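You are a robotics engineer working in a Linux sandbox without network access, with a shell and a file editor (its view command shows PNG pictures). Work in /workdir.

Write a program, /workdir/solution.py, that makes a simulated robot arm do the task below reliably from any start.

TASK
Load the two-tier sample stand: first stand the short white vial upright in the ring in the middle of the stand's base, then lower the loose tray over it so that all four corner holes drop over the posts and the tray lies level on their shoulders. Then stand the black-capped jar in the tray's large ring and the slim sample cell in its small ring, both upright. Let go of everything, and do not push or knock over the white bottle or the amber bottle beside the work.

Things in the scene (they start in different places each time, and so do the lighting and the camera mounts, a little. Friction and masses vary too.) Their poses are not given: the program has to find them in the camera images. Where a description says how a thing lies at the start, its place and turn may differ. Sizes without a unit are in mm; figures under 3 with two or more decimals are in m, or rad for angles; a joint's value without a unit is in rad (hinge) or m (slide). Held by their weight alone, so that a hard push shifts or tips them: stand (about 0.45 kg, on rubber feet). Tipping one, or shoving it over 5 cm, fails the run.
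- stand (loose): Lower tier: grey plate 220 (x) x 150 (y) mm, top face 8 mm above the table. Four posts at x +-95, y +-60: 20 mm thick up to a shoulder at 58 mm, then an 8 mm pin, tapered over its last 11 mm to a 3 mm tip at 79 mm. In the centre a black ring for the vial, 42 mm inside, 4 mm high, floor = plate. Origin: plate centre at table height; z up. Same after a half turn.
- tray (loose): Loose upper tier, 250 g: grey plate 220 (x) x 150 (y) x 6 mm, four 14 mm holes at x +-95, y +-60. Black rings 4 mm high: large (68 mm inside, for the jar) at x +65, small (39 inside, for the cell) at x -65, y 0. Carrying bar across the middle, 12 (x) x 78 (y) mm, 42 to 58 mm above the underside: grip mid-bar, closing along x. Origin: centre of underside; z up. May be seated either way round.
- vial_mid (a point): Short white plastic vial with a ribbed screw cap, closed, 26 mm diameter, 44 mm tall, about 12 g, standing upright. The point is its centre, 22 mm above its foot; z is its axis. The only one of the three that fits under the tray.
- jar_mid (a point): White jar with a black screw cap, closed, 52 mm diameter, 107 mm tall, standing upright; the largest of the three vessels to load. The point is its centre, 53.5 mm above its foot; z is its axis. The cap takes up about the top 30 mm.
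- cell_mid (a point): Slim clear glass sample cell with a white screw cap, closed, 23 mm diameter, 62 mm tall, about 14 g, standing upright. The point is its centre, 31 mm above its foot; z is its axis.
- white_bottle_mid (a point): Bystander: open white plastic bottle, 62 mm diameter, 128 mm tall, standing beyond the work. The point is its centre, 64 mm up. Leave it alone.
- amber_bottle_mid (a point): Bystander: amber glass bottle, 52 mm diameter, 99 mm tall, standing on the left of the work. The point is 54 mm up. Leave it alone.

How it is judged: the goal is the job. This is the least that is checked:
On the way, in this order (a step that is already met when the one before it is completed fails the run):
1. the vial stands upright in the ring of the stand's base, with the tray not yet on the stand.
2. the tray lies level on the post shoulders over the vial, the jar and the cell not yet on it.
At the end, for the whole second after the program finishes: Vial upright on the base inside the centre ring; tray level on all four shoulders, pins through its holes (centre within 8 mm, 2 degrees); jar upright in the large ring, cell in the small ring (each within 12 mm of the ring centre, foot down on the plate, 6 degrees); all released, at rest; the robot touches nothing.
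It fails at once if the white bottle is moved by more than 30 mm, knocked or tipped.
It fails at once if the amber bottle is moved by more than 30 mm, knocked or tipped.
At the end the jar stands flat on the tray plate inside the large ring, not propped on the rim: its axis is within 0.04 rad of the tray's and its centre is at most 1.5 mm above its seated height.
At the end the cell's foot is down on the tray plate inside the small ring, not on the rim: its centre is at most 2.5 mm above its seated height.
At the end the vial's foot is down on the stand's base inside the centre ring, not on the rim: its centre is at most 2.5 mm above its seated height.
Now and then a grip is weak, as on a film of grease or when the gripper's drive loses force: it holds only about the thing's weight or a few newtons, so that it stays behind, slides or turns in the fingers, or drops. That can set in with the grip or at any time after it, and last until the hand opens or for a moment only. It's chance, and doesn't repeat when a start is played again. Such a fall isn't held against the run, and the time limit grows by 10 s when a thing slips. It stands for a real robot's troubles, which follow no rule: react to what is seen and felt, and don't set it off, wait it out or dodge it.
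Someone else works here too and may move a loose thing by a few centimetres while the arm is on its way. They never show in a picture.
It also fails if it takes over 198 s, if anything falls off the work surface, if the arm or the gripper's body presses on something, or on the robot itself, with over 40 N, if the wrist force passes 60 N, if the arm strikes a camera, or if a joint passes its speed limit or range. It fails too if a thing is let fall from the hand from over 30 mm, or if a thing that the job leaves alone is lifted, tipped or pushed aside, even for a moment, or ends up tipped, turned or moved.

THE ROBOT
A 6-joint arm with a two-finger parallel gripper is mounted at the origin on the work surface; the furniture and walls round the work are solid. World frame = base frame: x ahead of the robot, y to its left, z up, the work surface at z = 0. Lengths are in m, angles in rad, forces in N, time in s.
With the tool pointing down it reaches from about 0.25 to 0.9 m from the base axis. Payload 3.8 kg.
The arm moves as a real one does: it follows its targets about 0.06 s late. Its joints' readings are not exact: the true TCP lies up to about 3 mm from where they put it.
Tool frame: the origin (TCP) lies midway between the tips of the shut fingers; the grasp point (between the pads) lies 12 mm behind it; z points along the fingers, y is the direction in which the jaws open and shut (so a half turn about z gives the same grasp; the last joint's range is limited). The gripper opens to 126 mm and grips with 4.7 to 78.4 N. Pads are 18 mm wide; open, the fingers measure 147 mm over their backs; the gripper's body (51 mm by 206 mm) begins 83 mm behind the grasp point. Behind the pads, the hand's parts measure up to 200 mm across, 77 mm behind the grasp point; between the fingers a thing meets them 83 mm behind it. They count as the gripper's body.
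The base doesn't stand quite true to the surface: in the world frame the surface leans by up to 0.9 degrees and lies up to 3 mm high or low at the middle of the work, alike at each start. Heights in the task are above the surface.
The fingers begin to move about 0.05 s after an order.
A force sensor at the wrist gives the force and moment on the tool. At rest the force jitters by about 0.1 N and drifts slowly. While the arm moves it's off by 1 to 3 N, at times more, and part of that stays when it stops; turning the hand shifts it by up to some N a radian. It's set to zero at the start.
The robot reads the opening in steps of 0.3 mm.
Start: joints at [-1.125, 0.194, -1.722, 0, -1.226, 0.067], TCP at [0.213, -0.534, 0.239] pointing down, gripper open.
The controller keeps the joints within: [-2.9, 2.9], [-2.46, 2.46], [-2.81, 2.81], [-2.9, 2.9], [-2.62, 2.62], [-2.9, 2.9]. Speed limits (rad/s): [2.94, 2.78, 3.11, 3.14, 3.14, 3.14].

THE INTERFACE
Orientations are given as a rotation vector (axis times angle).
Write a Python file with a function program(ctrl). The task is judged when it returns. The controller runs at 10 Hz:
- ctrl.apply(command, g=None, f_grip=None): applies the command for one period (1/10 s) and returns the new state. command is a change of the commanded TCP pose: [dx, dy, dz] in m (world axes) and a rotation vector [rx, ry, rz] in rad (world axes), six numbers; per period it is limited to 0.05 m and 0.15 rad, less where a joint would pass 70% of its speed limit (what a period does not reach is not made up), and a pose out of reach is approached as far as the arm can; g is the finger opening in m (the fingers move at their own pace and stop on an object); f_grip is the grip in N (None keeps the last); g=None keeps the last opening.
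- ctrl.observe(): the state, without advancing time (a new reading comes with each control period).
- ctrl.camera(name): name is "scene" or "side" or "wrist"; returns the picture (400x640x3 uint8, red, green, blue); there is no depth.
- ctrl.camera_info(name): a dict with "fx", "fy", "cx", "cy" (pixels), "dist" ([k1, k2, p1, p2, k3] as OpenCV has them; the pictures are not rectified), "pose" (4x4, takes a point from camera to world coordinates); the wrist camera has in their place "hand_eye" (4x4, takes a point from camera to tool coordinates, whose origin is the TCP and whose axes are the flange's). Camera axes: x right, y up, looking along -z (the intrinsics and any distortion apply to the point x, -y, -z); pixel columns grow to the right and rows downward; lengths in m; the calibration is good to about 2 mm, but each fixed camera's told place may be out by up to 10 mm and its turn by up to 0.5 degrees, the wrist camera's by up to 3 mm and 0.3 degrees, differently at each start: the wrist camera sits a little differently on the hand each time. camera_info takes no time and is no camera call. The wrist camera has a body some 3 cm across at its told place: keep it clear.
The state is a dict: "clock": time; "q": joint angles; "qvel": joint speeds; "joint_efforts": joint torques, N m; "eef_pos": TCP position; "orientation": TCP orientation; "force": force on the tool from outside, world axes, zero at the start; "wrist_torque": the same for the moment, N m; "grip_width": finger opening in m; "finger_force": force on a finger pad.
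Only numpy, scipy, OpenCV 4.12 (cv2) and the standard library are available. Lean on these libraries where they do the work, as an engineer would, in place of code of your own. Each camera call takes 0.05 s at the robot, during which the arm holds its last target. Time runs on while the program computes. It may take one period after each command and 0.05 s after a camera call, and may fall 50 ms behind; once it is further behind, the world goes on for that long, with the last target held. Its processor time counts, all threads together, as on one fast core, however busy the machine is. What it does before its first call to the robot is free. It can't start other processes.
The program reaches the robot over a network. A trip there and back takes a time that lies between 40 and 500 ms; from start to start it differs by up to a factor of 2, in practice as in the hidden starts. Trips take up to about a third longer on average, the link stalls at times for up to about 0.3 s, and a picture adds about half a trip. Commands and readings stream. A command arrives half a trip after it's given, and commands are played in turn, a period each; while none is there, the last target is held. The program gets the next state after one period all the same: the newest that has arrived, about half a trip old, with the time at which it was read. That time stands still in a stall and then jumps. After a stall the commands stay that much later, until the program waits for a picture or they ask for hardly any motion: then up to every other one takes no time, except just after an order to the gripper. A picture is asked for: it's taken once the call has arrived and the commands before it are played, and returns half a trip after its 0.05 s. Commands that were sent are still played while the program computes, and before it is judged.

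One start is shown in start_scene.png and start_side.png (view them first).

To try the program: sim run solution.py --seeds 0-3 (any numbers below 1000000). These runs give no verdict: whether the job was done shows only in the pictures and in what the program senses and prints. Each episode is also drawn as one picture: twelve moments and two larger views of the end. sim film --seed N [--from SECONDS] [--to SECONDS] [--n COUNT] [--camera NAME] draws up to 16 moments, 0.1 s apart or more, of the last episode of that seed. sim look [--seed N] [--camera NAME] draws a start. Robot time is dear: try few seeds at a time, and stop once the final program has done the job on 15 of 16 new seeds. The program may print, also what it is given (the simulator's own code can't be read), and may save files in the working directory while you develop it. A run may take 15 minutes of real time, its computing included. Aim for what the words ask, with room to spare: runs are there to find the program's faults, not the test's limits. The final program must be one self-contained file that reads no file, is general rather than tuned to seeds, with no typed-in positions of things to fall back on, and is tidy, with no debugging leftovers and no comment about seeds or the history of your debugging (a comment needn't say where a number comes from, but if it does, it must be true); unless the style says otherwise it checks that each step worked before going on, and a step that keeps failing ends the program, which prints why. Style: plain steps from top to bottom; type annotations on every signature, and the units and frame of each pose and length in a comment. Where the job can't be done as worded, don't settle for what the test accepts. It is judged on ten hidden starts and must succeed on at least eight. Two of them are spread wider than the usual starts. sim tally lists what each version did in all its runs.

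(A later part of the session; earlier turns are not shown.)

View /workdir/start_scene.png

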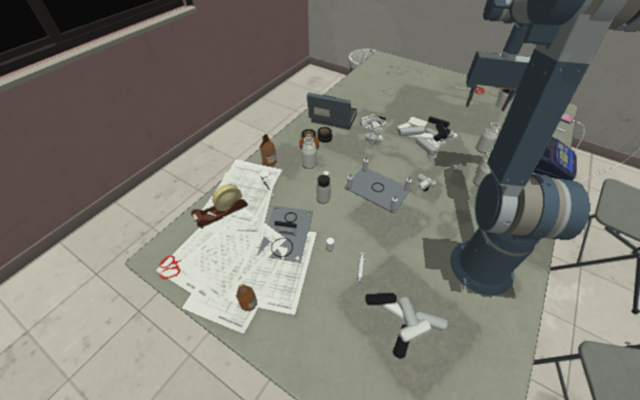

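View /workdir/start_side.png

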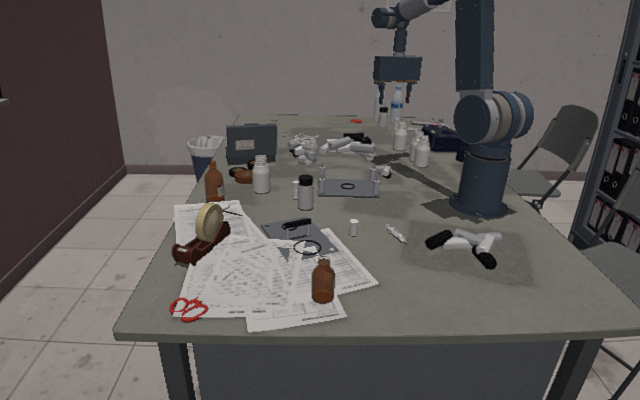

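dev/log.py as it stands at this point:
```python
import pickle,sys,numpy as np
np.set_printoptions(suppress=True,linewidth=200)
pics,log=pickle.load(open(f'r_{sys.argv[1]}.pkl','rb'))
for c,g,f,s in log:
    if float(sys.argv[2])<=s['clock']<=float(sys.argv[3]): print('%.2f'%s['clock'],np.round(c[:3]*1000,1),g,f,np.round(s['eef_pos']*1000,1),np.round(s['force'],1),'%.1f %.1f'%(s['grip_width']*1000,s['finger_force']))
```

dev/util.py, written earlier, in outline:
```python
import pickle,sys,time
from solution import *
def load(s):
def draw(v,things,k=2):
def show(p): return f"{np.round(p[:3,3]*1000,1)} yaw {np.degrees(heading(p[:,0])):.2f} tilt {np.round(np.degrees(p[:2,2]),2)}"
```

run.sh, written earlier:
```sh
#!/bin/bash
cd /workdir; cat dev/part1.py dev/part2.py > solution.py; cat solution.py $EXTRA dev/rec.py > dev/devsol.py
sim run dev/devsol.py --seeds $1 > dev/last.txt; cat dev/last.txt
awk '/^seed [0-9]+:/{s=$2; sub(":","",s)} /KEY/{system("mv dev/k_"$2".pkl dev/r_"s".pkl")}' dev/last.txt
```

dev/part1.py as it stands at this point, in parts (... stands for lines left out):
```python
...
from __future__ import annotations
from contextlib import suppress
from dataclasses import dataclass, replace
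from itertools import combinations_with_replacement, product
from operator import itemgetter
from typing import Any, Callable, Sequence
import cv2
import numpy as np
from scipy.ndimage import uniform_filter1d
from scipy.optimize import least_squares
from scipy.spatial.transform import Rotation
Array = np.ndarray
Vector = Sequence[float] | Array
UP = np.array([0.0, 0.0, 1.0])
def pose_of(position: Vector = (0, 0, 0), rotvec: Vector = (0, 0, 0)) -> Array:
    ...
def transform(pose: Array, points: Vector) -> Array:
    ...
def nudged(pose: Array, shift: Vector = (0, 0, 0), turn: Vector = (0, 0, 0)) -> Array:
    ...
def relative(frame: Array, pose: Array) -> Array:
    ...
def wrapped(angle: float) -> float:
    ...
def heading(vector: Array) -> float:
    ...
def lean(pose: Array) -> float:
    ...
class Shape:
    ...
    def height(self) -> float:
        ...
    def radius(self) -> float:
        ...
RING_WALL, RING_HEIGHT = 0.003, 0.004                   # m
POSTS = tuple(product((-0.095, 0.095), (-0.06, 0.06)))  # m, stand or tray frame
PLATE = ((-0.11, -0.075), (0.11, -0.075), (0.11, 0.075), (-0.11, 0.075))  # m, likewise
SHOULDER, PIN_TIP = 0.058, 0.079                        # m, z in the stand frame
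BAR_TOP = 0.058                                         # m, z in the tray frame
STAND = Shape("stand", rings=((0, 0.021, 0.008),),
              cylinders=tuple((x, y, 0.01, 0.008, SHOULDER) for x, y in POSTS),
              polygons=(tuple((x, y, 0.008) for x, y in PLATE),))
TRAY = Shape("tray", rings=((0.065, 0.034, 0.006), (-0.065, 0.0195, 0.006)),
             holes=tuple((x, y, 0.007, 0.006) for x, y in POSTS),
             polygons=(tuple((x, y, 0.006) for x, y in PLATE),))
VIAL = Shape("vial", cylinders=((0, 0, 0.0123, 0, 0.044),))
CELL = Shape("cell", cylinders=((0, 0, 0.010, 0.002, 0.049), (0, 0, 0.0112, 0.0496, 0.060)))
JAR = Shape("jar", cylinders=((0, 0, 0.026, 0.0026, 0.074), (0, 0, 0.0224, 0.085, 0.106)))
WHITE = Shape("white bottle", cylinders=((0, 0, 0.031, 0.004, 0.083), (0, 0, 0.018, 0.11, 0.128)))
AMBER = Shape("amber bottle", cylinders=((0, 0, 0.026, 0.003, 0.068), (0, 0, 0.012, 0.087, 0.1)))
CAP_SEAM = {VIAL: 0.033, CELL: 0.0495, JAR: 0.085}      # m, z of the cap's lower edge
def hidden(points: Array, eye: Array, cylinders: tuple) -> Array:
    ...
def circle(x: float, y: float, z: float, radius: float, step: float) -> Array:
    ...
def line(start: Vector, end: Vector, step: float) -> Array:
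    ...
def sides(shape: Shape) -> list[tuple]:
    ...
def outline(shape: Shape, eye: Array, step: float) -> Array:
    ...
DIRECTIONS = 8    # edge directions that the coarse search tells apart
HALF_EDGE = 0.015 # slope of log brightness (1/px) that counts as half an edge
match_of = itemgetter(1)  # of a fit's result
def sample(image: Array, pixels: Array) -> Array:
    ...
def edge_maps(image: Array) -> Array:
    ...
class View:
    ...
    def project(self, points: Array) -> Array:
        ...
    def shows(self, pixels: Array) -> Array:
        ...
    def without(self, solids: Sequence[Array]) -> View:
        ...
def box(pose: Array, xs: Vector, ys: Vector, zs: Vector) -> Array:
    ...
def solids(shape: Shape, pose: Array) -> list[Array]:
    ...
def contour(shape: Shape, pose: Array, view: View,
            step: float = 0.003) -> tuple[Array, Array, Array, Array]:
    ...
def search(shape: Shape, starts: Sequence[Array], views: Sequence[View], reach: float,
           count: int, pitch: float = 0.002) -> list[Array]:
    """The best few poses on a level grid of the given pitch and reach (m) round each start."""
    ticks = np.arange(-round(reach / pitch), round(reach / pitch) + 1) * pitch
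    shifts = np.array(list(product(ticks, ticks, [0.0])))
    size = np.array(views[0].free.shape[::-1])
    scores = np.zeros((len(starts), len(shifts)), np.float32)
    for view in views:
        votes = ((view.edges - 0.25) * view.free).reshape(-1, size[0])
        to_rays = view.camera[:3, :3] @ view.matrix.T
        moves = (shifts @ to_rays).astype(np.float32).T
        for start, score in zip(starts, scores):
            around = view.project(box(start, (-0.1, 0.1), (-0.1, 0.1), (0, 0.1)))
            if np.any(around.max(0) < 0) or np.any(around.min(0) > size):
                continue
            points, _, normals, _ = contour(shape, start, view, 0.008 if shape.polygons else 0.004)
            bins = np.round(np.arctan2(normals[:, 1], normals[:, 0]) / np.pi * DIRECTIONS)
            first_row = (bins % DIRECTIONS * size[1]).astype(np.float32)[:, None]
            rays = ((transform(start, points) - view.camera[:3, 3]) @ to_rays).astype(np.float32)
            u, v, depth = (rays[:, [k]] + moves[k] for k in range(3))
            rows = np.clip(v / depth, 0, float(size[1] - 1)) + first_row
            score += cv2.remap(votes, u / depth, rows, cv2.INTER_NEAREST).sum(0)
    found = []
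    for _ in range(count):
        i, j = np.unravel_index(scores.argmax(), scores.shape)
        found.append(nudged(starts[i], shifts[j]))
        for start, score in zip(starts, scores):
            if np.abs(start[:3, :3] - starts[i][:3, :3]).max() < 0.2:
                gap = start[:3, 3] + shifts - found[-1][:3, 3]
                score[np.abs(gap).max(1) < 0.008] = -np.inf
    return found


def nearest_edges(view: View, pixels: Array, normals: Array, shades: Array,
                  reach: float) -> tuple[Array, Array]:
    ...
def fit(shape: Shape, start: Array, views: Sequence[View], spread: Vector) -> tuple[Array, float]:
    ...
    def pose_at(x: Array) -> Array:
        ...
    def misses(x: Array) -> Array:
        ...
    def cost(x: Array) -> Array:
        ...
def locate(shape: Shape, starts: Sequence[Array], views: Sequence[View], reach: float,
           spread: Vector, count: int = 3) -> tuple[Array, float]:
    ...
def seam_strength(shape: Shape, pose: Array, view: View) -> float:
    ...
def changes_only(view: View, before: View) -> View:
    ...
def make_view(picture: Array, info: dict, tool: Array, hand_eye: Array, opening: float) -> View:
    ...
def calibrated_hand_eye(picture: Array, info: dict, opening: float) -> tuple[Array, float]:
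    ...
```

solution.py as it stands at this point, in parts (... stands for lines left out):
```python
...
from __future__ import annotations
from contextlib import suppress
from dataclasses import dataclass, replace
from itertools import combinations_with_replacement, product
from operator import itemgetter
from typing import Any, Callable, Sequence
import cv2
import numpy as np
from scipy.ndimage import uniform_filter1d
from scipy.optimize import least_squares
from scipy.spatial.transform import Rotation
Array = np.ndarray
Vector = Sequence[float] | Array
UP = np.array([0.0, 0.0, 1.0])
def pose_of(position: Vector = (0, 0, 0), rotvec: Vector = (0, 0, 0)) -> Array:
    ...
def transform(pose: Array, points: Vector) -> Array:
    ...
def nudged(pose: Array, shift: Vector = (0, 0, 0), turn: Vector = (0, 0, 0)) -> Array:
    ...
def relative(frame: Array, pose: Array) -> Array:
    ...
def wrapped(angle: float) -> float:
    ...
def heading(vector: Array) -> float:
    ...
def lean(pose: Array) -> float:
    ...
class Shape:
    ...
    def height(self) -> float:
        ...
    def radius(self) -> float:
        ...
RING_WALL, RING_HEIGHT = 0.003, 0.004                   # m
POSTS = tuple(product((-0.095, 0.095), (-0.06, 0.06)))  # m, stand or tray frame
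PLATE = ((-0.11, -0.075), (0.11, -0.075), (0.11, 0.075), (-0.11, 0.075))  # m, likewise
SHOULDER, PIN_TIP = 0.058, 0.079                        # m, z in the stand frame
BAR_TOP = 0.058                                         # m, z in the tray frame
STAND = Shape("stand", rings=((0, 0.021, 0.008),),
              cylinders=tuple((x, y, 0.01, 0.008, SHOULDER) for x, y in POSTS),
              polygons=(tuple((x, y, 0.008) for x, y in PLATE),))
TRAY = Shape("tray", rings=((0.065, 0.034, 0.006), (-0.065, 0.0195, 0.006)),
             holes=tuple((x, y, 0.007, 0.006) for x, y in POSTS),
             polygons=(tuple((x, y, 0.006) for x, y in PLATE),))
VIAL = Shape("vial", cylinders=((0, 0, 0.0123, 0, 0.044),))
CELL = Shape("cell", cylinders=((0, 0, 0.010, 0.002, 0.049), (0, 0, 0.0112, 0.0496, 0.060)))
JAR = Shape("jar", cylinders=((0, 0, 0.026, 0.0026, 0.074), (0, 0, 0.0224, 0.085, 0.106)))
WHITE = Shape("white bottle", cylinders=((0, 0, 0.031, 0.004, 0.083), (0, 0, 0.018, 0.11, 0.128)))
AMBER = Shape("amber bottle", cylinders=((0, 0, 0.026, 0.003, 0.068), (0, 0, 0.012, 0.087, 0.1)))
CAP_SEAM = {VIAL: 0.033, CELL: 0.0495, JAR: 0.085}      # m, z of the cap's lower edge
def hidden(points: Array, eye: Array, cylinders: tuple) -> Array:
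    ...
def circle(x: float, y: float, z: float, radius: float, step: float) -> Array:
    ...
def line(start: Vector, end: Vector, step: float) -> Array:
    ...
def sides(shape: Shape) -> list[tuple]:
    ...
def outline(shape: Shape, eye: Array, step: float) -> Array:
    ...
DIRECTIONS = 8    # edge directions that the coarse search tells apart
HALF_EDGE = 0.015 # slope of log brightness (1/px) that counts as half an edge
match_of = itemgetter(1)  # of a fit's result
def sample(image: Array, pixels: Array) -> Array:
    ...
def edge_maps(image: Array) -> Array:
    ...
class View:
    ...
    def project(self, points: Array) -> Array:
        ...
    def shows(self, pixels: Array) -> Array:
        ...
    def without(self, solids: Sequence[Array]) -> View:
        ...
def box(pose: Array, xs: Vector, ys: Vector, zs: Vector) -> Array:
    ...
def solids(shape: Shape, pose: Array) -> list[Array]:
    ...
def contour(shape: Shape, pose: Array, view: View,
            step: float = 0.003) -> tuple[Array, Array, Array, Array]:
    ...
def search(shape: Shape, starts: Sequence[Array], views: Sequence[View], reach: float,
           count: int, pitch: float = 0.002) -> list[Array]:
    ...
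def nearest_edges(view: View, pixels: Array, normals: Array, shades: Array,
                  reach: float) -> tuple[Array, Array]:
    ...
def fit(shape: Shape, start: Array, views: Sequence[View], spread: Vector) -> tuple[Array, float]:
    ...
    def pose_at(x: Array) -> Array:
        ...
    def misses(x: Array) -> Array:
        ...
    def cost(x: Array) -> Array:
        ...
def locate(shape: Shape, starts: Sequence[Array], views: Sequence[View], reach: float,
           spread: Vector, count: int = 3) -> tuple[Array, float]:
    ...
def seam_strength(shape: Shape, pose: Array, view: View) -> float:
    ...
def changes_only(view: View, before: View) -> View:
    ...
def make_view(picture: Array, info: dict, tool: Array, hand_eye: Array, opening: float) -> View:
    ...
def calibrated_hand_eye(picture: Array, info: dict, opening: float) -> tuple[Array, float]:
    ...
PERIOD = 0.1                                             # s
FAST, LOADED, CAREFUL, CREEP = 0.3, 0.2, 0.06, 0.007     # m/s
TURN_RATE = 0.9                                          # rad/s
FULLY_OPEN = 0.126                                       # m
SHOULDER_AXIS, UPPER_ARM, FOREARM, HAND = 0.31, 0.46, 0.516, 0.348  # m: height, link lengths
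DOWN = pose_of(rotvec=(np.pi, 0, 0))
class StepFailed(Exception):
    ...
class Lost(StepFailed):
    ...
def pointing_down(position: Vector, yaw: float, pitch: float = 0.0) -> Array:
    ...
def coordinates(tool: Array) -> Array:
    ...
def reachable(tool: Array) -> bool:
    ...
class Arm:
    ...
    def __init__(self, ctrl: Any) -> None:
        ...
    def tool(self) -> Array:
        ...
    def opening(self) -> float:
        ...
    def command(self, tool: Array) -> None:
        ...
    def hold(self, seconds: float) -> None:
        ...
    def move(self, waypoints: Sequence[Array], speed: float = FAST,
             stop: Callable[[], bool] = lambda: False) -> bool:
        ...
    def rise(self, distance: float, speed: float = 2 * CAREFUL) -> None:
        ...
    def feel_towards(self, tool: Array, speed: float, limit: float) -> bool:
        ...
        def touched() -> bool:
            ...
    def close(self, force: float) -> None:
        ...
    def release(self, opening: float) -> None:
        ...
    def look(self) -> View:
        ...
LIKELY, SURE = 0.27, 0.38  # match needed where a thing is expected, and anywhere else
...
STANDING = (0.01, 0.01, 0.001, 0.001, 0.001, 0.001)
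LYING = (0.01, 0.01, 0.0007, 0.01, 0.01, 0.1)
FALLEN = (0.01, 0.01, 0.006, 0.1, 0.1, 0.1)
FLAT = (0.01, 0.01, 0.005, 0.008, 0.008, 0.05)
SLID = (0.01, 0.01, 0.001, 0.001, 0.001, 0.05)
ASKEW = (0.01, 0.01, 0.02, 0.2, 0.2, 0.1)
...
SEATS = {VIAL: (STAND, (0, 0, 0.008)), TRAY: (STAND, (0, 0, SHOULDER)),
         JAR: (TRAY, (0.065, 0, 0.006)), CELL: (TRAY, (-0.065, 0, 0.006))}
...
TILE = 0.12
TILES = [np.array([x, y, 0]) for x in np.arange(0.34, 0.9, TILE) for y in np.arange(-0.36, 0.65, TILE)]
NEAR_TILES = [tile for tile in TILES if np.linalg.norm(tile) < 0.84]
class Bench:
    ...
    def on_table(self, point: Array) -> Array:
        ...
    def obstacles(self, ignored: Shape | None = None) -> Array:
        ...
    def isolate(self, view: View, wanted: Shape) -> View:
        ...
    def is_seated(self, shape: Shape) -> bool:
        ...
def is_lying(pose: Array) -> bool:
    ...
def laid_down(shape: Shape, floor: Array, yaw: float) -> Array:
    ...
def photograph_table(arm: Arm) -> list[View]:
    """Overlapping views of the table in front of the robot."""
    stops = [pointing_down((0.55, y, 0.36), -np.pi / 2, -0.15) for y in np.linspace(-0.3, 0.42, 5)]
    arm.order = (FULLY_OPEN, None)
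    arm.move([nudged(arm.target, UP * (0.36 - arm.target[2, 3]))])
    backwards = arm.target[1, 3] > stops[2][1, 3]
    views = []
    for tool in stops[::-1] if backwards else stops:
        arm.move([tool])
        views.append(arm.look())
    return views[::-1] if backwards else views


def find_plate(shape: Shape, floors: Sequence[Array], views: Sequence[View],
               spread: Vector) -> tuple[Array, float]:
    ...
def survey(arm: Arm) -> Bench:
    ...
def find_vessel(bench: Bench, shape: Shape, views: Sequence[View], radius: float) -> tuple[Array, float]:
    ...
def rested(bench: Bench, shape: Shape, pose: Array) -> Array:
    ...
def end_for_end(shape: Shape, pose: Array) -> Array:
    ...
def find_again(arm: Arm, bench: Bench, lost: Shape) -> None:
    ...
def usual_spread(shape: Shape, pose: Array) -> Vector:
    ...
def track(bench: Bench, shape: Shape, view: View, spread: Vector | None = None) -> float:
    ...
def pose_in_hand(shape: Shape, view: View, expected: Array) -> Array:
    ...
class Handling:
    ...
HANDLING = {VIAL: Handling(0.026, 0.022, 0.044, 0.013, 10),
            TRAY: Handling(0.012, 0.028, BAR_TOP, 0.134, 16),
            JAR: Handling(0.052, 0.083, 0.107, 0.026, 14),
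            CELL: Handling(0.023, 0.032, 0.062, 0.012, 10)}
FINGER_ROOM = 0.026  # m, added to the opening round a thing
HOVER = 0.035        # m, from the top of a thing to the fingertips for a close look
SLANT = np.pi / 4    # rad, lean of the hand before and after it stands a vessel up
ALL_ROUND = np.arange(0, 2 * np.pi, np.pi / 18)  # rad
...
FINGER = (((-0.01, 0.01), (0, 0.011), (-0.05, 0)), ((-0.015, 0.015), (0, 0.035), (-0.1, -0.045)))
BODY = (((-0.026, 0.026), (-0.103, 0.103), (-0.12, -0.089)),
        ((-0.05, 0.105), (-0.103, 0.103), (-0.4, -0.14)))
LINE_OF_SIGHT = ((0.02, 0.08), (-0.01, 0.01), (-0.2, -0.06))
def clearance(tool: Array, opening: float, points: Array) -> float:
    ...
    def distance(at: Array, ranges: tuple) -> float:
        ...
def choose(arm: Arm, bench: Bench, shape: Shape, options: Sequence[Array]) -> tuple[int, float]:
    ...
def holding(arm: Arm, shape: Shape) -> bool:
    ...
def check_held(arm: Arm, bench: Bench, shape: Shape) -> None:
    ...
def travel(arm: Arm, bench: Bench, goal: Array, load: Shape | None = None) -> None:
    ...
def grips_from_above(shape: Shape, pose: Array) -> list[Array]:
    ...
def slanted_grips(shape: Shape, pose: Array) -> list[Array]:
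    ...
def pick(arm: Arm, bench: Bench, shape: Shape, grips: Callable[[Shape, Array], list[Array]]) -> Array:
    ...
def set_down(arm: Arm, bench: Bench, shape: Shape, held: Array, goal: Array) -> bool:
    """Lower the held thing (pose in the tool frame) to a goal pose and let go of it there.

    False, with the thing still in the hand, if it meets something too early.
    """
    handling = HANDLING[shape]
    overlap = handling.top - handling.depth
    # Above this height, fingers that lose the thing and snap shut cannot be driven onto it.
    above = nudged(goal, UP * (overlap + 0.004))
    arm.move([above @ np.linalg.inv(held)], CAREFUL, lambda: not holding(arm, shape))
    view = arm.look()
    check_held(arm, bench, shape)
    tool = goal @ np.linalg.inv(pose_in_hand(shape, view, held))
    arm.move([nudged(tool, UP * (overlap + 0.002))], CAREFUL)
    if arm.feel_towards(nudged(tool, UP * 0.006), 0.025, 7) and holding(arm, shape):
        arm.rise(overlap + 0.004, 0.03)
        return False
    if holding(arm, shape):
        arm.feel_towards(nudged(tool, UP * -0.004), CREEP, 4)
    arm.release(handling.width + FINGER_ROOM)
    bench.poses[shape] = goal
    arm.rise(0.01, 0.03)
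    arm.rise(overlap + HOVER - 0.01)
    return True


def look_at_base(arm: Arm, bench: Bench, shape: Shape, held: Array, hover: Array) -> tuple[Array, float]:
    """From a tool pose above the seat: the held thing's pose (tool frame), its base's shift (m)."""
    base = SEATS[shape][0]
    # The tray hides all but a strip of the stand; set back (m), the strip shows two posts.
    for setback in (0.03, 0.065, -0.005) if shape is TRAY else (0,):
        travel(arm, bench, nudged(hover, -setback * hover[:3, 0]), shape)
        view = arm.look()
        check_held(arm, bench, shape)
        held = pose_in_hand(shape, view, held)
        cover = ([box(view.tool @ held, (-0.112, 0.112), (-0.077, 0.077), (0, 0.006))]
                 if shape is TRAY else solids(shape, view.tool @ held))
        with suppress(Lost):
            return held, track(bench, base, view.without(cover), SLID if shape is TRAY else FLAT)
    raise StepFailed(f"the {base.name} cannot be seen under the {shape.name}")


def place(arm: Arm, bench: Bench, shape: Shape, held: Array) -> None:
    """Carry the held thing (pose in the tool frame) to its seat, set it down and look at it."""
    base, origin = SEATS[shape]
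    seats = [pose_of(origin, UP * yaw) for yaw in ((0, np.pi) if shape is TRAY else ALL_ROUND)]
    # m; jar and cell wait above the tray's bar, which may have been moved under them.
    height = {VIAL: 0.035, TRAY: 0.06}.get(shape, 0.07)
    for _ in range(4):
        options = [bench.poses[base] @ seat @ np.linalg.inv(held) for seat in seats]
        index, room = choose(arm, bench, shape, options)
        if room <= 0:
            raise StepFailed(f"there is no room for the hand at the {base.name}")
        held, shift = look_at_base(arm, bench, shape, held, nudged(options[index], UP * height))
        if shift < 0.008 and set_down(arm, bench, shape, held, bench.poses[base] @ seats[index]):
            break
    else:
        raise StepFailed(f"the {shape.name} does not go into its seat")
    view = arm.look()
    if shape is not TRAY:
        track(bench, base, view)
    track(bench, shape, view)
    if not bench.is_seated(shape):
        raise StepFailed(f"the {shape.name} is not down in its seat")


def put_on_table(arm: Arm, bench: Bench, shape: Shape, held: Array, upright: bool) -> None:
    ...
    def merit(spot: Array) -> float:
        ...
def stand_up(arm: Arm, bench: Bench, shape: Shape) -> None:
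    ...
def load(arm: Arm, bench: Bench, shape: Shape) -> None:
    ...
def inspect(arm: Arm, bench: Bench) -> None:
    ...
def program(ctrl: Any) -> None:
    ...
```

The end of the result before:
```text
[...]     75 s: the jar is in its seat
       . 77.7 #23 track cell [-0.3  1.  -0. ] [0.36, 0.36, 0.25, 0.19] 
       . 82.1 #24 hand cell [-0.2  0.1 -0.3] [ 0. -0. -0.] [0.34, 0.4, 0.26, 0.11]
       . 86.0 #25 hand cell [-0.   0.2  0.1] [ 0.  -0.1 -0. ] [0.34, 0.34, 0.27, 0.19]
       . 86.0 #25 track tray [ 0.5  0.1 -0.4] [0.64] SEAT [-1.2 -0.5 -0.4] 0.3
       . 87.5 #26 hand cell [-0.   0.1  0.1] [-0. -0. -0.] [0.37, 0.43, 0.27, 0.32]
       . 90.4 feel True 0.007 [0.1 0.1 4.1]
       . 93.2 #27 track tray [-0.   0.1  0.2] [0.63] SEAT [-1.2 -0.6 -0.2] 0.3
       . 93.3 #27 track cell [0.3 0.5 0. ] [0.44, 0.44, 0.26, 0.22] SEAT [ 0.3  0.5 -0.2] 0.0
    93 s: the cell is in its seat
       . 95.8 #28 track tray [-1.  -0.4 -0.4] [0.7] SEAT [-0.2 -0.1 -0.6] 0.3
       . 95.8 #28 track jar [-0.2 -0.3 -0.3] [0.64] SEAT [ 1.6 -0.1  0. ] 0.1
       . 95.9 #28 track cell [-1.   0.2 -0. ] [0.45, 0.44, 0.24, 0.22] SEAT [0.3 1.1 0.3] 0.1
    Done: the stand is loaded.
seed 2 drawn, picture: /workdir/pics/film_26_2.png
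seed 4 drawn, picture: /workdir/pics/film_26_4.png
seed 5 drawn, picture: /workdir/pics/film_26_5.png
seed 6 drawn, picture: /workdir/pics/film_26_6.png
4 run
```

```bash
cd /workdir/dev; python3 log.py 2 71.8 74; echo; python3 log.py 5 35.3 37.2; echo; python3 log.py 6 18.6 20.6; cat > t9.py <<'E'
from util import *
ims=[]
for f,p in (('r_2',(.6,.55)),('r_4',(.578,.555)),('r_6',(.592,.538))):
    V=loadr(f); vs=V[1:6]
    pose,q=locate(AMBER,[pose_of((*p,.005))],vs,.06,STANDING); print(show(pose),q)
    ims.append(np.hstack([draw(v,[(AMBER,pose)],1) for v in vs[2:]]))
cv2.imwrite('t.png',np.vstack(ims))
E
python3 t9.py
```

View /workdir/dev/t.png

```text
71.83 [0. 0. 0.] 0.0 10 [649.7  78.8  31.5] [-1.1  1.6  0. ] 48.9 0.0
71.93 [0. 0. 0.] None None [649.7  79.   31.5] [-1.3  1.9  0.2] 48.9 0.0
72.03 [0. 0. 0.] None None [649.6  79.2  31.4] [-1.2  1.6  0.2] 38.2 0.0
72.12 [0. 0. 0.] None None [649.6  79.2  31.4] [-1.1  1.7  0.6] 21.5 10.0
72.23 [0. 0. 0.] None None [649.6  79.2  31.4] [-1.3  1.7  0.7] 21.5 10.0
72.33 [0. 0. 1.] None None [649.6  79.2  31.4] [-1.1  1.6  0.5] 21.5 4.2
72.42 [0. 0. 2.] None None [649.6  79.2  31.4] [-1.2  1.7  0.3] 21.9 0.3
72.53 [0. 0. 3.] None None [649.6  79.2  31.4] [-1.2  1.8  0.3] 21.9 0.3
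72.62 [0. 0. 3.] None None [649.6  79.2  31.4] [-1.2  1.7  0.2] 21.9 0.3
72.73 [0. 0. 2.] None None [648.6  79.1  32.5] [-1.3  1.6  0. ] 21.9 0.2
72.83 [0. 0. 1.] None None [647.8  78.9  35.9] [-2.1  1.5 -0.5] 21.9 0.3
72.93 [0. 0. 0.] None None [647.7  79.   40. ] [-1.7  1.1 -0.3] 21.9 0.3
73.03 [0. 0. 0.] None None [648.3  79.   42.3] [-1.7  1.5 -0.4] 21.9 0.3
73.13 [0. 0. 0.] None None [649.3  79.2  43.3] [-1.4  1.6 -0.1] 21.9 0.3
73.23 [0. 0. 0.] None None [649.6  79.3  43.6] [-1.4  1.7 -0.2] 21.9 0.3
73.68 [ 0.   0.  -0.7] None None [649.9  79.4  43.9] [-1.4  1.6 -0.3] 21.9 0.3
73.78 [ 0.   0.  -1.3] None None [649.9  79.4  43.9] [-1.4  1.8 -0.3] 21.9 0.3
73.88 [ 0.  0. -2.] None None [649.9  79.4  43.9] [-1.3  1.7 -0.3] 21.9 0.3
73.98 [ 0.  0. -2.] None None [649.9  79.4  43.9] [-1.4  1.6 -0.2] 21.9 0.3

35.35 [0. 0. 0.] None None [431.  -34.8  27.3] [-0.  -0.1  0.1] 23.9 0.0
35.45 [0. 0. 0.] None None [431.1 -34.8  27.3] [-0.4 -0.1  1.1] 11.8 16.0
35.55 [0. 0. 0.] None None [431.1 -34.7  27.3] [-0.5 -0.3  0.9] 11.8 16.0
35.65 [0. 0. 1.] None None [431.1 -34.8  27.3] [-0.3 -0.3  0.4] 11.8 11.0
35.75 [0. 0. 2.] None None [431.1 -34.7  27.3] [-0.3 -0.3  0.4] 11.8 10.8
35.85 [0. 0. 3.] None None [431.1 -34.7  27.3] [-0.2 -0.3  0.4] 11.8 10.8
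35.96 [0. 0. 3.] None None [431.1 -34.7  27.7] [ 1.2 -0.1 -1.3] 11.8 10.8
36.05 [0. 0. 2.] None None [429.7 -34.7  30.1] [ 0.8  0.5 -1.6] 11.8 10.8
36.15 [0. 0. 1.] None None [429.1 -34.6  34. ] [ 0.8  0.4 -1.3] 11.8 10.8
36.25 [0. 0. 0.] None None [428.9 -34.6  36.9] [-0.3 -0.3 -0.9] 11.8 10.8
36.35 [0. 0. 0.] None None [429.6 -34.6  38.7] [-0.7 -0.3 -1.1] 11.8 10.8
36.46 [0. 0. 0.] None None [430.7 -34.6  39.4] [-0.4 -0.3 -1.1] 11.8 10.8
36.55 [0. 0. 0.] None None [431.  -34.6  39.6] [-0.5 -0.3 -1.1] 11.8 10.8
37.10 [ 0.   0.  -0.7] None None [431.5 -34.6  39.9] [-0.7 -0.3 -1.1] 11.8 10.8
37.20 [ 0.   0.  -1.3] None None [431.5 -34.6  39.9] [-0.7 -0.3 -1.1] 11.8 10.8

18.66 [0. 0. 0.] None None [670.3  65.8  23.7] [ 0.8 -0.5  0.1] 50.3 0.0
18.76 [0. 0. 0.] None None [670.3  65.7  23.7] [ 0.9 -0.5  0.1] 33.0 0.0
18.86 [0. 0. 0.] None None [670.4  65.7  23.7] [ 0.7 -0.6  0.5] 24.6 10.0
18.96 [0. 0. 0.] None None [670.3  65.8  23.7] [ 0.7 -0.5  0.4] 24.6 10.0
19.06 [0. 0. 1.] None None [670.3  65.8  23.7] [ 0.8 -0.6  0.2] 25.0 1.1
19.16 [0. 0. 2.] None None [670.3  65.7  23.7] [ 0.7 -0.6  0.2] 25.0 0.8
19.26 [0. 0. 3.] None None [670.3  65.7  23.7] [ 0.8 -0.5  0.2] 25.0 0.8
19.36 [0. 0. 3.] None None [670.3  65.7  23.7] [ 0.8 -0.5  0.2] 25.0 0.8
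19.46 [0. 0. 2.] None None [670.3  65.7  23.7] [ 1.  -0.6 -0.1] 25.0 0.8
19.56 [0. 0. 1.] None None [669.1  65.6  25.8] [ 1.  -0.7  0.2] 25.0 0.8
19.66 [0. 0. 0.] None None [668.7  65.5  30. ] [0.9 0.  0.5] 25.0 0.8
19.76 [0. 0. 0.] None None [668.7  65.5  33.3] [ 0.9 -1.   0.1] 24.6 0.8
19.86 [0. 0. 0.] None None [669.2  65.6  35. ] [ 1.2 -0.5 -0.4] 24.6 0.8
19.96 [0. 0. 0.] None None [670.1  65.7  35.6] [ 0.9 -0.4  0.1] 24.6 0.8
20.47 [ 0.   0.  -0.7] None None [670.7  65.8  36.2] [ 0.7 -0.4  0. ] 24.6 0.8
20.57 [ 0.   0.  -1.3] None None [670.7  65.8  36.2] [ 0.7 -0.4 -0. ] 24.6 0.8
[620. 526.   5.] yaw -0.00 tilt [ 0. -0.] 0.5695058852360014
[576.9 553.    5. ] yaw 0.00 tilt [ 0. -0.] 0.5020375935085598
[590.9 535.7   5. ] yaw 0.00 tilt [0. 0.] 0.5448227445238509
```

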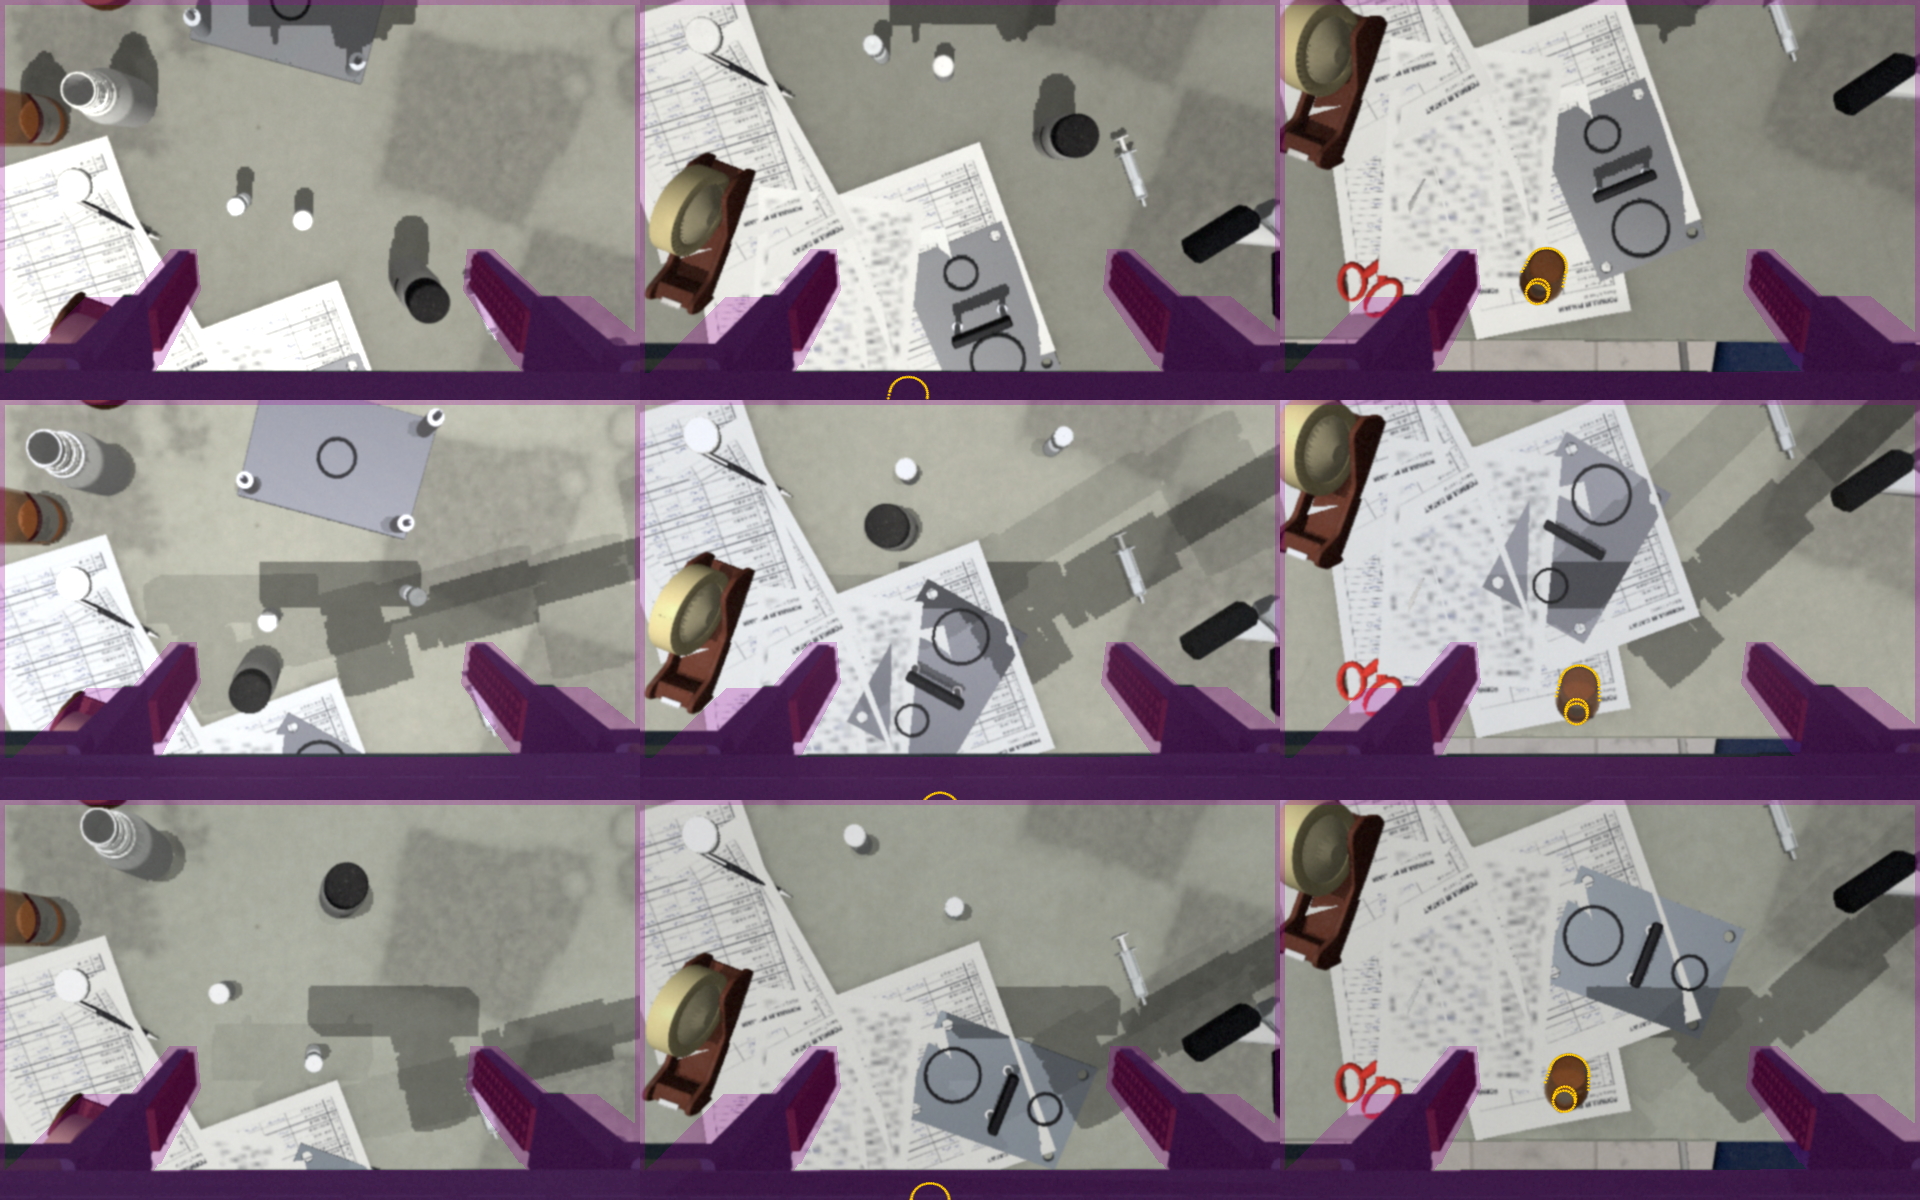

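```bash
cd /workdir/dev; python3 - <<'E'
s=open('part1.py').read()
s=s.replace("""    scores = np.zeros((len(starts), len(shifts)), np.float32)
""","""    scores, sightings = np.zeros((2, len(starts), len(shifts)), np.float32)
""")
s=s.replace("""        for start, score in zip(starts, scores):
            around""","""        for start, score, seen in zip(starts, scores, sightings):
            around""")
s=s.replace("""            score += cv2.remap(votes, u / depth, rows, cv2.INTER_NEAREST).sum(0)
    found = []
""","""            vote = cv2.remap(votes, u / depth, rows, cv2.INTER_NEAREST)
            score += vote.sum(0)
            seen += np.count_nonzero(vote, axis=0)
    scores /= np.sqrt(sightings + 20)  # being in more pictures must not outweigh fitting better
    found = []
""")
open('part1.py','w').write(s)
s=open('part2.py').read()
s=s.replace("np.linspace(-0.3, 0.42, 5)","np.linspace(-0.28, 0.5, 6)").replace("UP * -0.004), CREEP","UP * -0.006), CREEP")
s=s.replace("backwards = arm.target[1, 3] > stops[2][1, 3]","backwards = arm.target[1, 3] > (stops[0] + stops[-1])[1, 3] / 2")
open('part2.py','w').write(s)
E
cat > x_drop.py <<'E'

# development only: open the fingers once during a carry
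def _inject(plan):
    g=globals(); f_look=look_at_base; done=set()
    def lab(arm,bench,shape,held,hover):
        if shape.name in plan and shape.name not in done:
            done.add(shape.name); frac=plan[shape.name]; a=arm.target[:2,3].copy(); L=np.linalg.norm(hover[:2,3]-a); cmd=arm.command; st={'n':0}
            def c(tool):
                if st['n'] or np.linalg.norm(tool[:2,3]-a)>frac*L:
                    st['n']+=1
                    if st['n']==1: arm.order=(HANDLING[shape].width+.006,None); print('   ! drop',shape.name,np.round(tool[:3,3],3))
                    if st['n']==5: arm.order=(0.,None); arm.command=cmd
                cmd(tool)
            arm.command=c
        return f_look(arm,bench,shape,held,hover)
    g['look_at_base']=lab
E
mk(){ cat x_drop.py > x.py; echo "_inject($1)" >> x.py; }; mk "dict(vial=.4)"; EXTRA=dev/x.py ./run.sh 1
```

```text
seed 1: ran (161.47 s, 6.6 s of it while the program computed)
  peaks (forces smoothed over 0.04 s; joint_speed as a share of its limit): {'wrist_N': 17.13, 'joint_speed': 0.41}
  printed:
    KEY 214683
       . locate stand [0.548 0.387 0.004] [0.08, 0.67, 0.36]
       . locate tray [ 0.618 -0.137 -0.002] [0.36, 0.68, 0.34]
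       . locate jar [0.499 0.137 0.001] [0.6, 0.4, 0.33]
       . locate white bottle [ 0.808 -0.061 -0.002] [0.58, 0.41, 0.28]
       . locate amber bottle [0.617 0.552 0.006] [0.57, 0.41, 0.3]
       . locate vial [0.44  0.084 0.001] [0.64, 0.3, 0.26]
       . locate cell [0.625 0.141 0.001] [0.52, 0.32, 0.26]
       . 17.5 #7 track vial [-1.6 -0.6  0. ] [0.47, 0.47, 0.18, 0.0] 
       . 21.6 #8 hand vial [-0.3 -0.2 -0.6] [-0.  0.  0.] [0.28, 0.35, 0.12, 0.2]
       ! drop vial [0.483 0.209 0.161]
    23 s: the vial slipped out of the fingers
       . locate vial [0.558 0.202 0.002] [0.16, 0.15, 0.13]
       . 34.7 again [0.66, 0.68, 0.61, 0.55, 0.0, 0.5, 0.49, 0.45, 0.47, 0.21, 0.21, 0.16, 0.15, 0.13] [0.59  0.193 0.014] [-0.99  0.14  0.  ]
       . 39.1 #15 track vial [-42.9   7.1   0.2] [0.5, 0.5, 0.29, 0.21]  LYING [0.547 0.2   0.014] [ 0.99 -0.13 -0.  ] seam 0.019 0.003
       . 41.0 #16 track vial [-0.2 -0.  -0. ] [0.51]  LYING [0.547 0.2   0.014] [ 0.99 -0.1  -0.  ] seam 0.026 0.002
       . 45.2 #17 hand vial [-0.2 -0.1  0.1] [ 0. -0. -0.] [0.34, 0.38, 0.24, 0.35]
       . 50.6 #18 hand vial [-0.1  0.   0.1] [ 0.  0. -0.] [0.38, 0.38, 0.24, 0.29]
       . 53.3 feel True 0.007 [ 0.3 -0.2  4.6]
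       . 58.6 #19 track vial [-1.7 -1.  -0. ] [0.38, 0.38, 0.23, 0.24]  LYING [0.445 0.104 0.013] [-0.33 -0.94 -0.  ] seam 0.004 0.001
       . 62.7 #20 hand vial [ 0.1 -0.   0.4] [0.  0.1 0. ] [0.33, 0.25, 0.17, 0.18]
       . 72.5 #21 hand vial [0.  0.1 0.1] [0.  0.1 0. ] [0.38, 0.45, 0.24, 0.1]
       . 74.8 feel True 0.007 [ 0.1 -0.1  7.4]
       . 83.7 #22 track vial [ 0.8 -1.7  0. ] [0.47, 0.47, 0.16, 0.0] 
       . 87.9 #23 hand vial [-0.1 -0.1 -0.1] [-0.  -0.1 -0. ] [0.34, 0.34, 0.14, 0.14]
       . 91.7 #24 hand vial [-0.  -0.   0.2] [-0.  -0.2 -0. ] [0.44, 0.44, 0.16, 0.14]
       . 91.7 #24 track stand [-0.9  0.8 -0.9] [0.58] 
       . 92.7 #25 hand vial [-0.2  0.  -0.1] [-0.  -0.2 -0. ] [0.47, 0.47, 0.24, 0.21]
       . 95.0 feel True 0.007 [0.1 0.1 7.7]
       . 97.5 #26 track stand [-0.  -0.1 -0.1] [0.61] 
       . 97.7 #26 track vial [0.3 0.8 0.1] [0.43, 0.43, 0.2, 0.18] SEAT [0.5 0.8 0.1] 0.2
    98 s: the vial is in its seat
       . 101.2 #27 track tray [ 0.7  1.9 -0.1] [0.69] 
       . 105.4 #28 hand tray [ 0.5 -0.1 -0.2] [-0.2 -0.3 -0.1] [0.66]
       . 109.9 #29 hand tray [-0.2  0.   0.4] [0.1 0.2 0.1] [0.69]
       . 109.9 #29 track stand [-0.8  1.7  0.1] [0.55] 
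       . 111.4 #30 hand tray [-0. -0. -0.] [-0.1 -0.  -0. ] [0.68]
       . 114.0 feel True 0.007 [ 0.3 -0.3  7.3]
       . 116.6 #31 track tray [ 0.6 -0.6  1.3] [0.7] SEAT [ 0.4 -0.8  1.3] 0.1
    117 s: the tray is in its seat
       . 118.5 #32 track jar [-0.5  1.9 -0.3] [0.59] 
       . 122.6 #33 hand jar [-0.3  0.2 12.4] [ 0.  -0.3  0. ] [0.19, 0.53, 0.4, 0.25]
    125 s: the grip on the jar did not hold
       . 126.1 #34 track jar [ 0.3 -0.4 -0.1] [0.59] 
       . 130.1 #35 hand jar [-0.3  0.2 -0.2] [ 0.  -0.1  0. ] [0.54]
       . 133.4 #36 hand jar [-0.5  0.1  0.2] [-0.  -0.3 -0. ] [0.59]
       . 133.4 #36 track tray [ 0.5  0.3 -0.3] [0.69] SEAT [ 1.  -0.6  1.1] 0.1
       . 134.9 #37 hand jar [-0.3  0.   0.1] [-0.  -0.2 -0. ] [0.62]
       . 137.6 feel True 0.007 [ 0.3 -0.1  5.6]
       . 140.3 #38 track tray [-0.5 -0.2  0.2] [0.7] SEAT [ 0.5 -0.6  1.3] 0.1
       . 140.3 #38 track jar [ 0.4 -0.1 -0.2] [0.61] SEAT [ 0.9 -0.2 -0.4] 0.0
    140 s: the jar is in its seat
       . 142.6 #39 track cell [-1.1  2.6 -0. ] [0.43, 0.44, 0.14, 0.12] 
       . 146.9 #40 hand cell [-0.2 -0.2 -0.2] [-0.  -0.1 -0. ] [0.35, 0.35, 0.24, 0.22]
       . 150.3 #41 hand cell [-0.  -0.1 -0. ] [-0.  -0.1  0. ] [0.36, 0.36, 0.23, 0.24]
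       . 150.3 #41 track tray [ 1.  -0.6 -0.4] [0.72] SEAT [ 1.3 -1.4  0.9] 0.0
       . 151.8 #42 hand cell [-0.   0.2 -0.1] [-0.  -0.1 -0. ] [0.4, 0.4, 0.22, 0.14]
       . 154.7 feel True 0.007 [-0.   0.2  5.4]
       . 157.3 #43 track tray [-0.1 -0.   0. ] [0.71] SEAT [ 1.2 -1.5  0.9] 0.0
       . 157.5 #43 track cell [ 0.3 -0.1 -0. ] [0.4, 0.4, 0.21, 0.27] SEAT [ 0.4 -0.2 -0.1] 0.0
    157 s: the cell is in its seat
       . 160.0 #44 track tray [-0.9 -0.  -0. ] [0.68] SEAT [ 0.4 -1.2  0.9] 0.1
       . 160.0 #44 track jar [-0.  -0.5 -0.2] [0.6] SEAT [ 0.9  0.  -0.2] 0.1
       . 160.0 #44 track cell [-0.5 -0.2 -0. ] [0.53] SEAT [ 0.7 -0.5 -0. ] 0.0
    Done: the stand is loaded.
seed 1 drawn, picture: /workdir/pics/film_27_1.png
1 run
```

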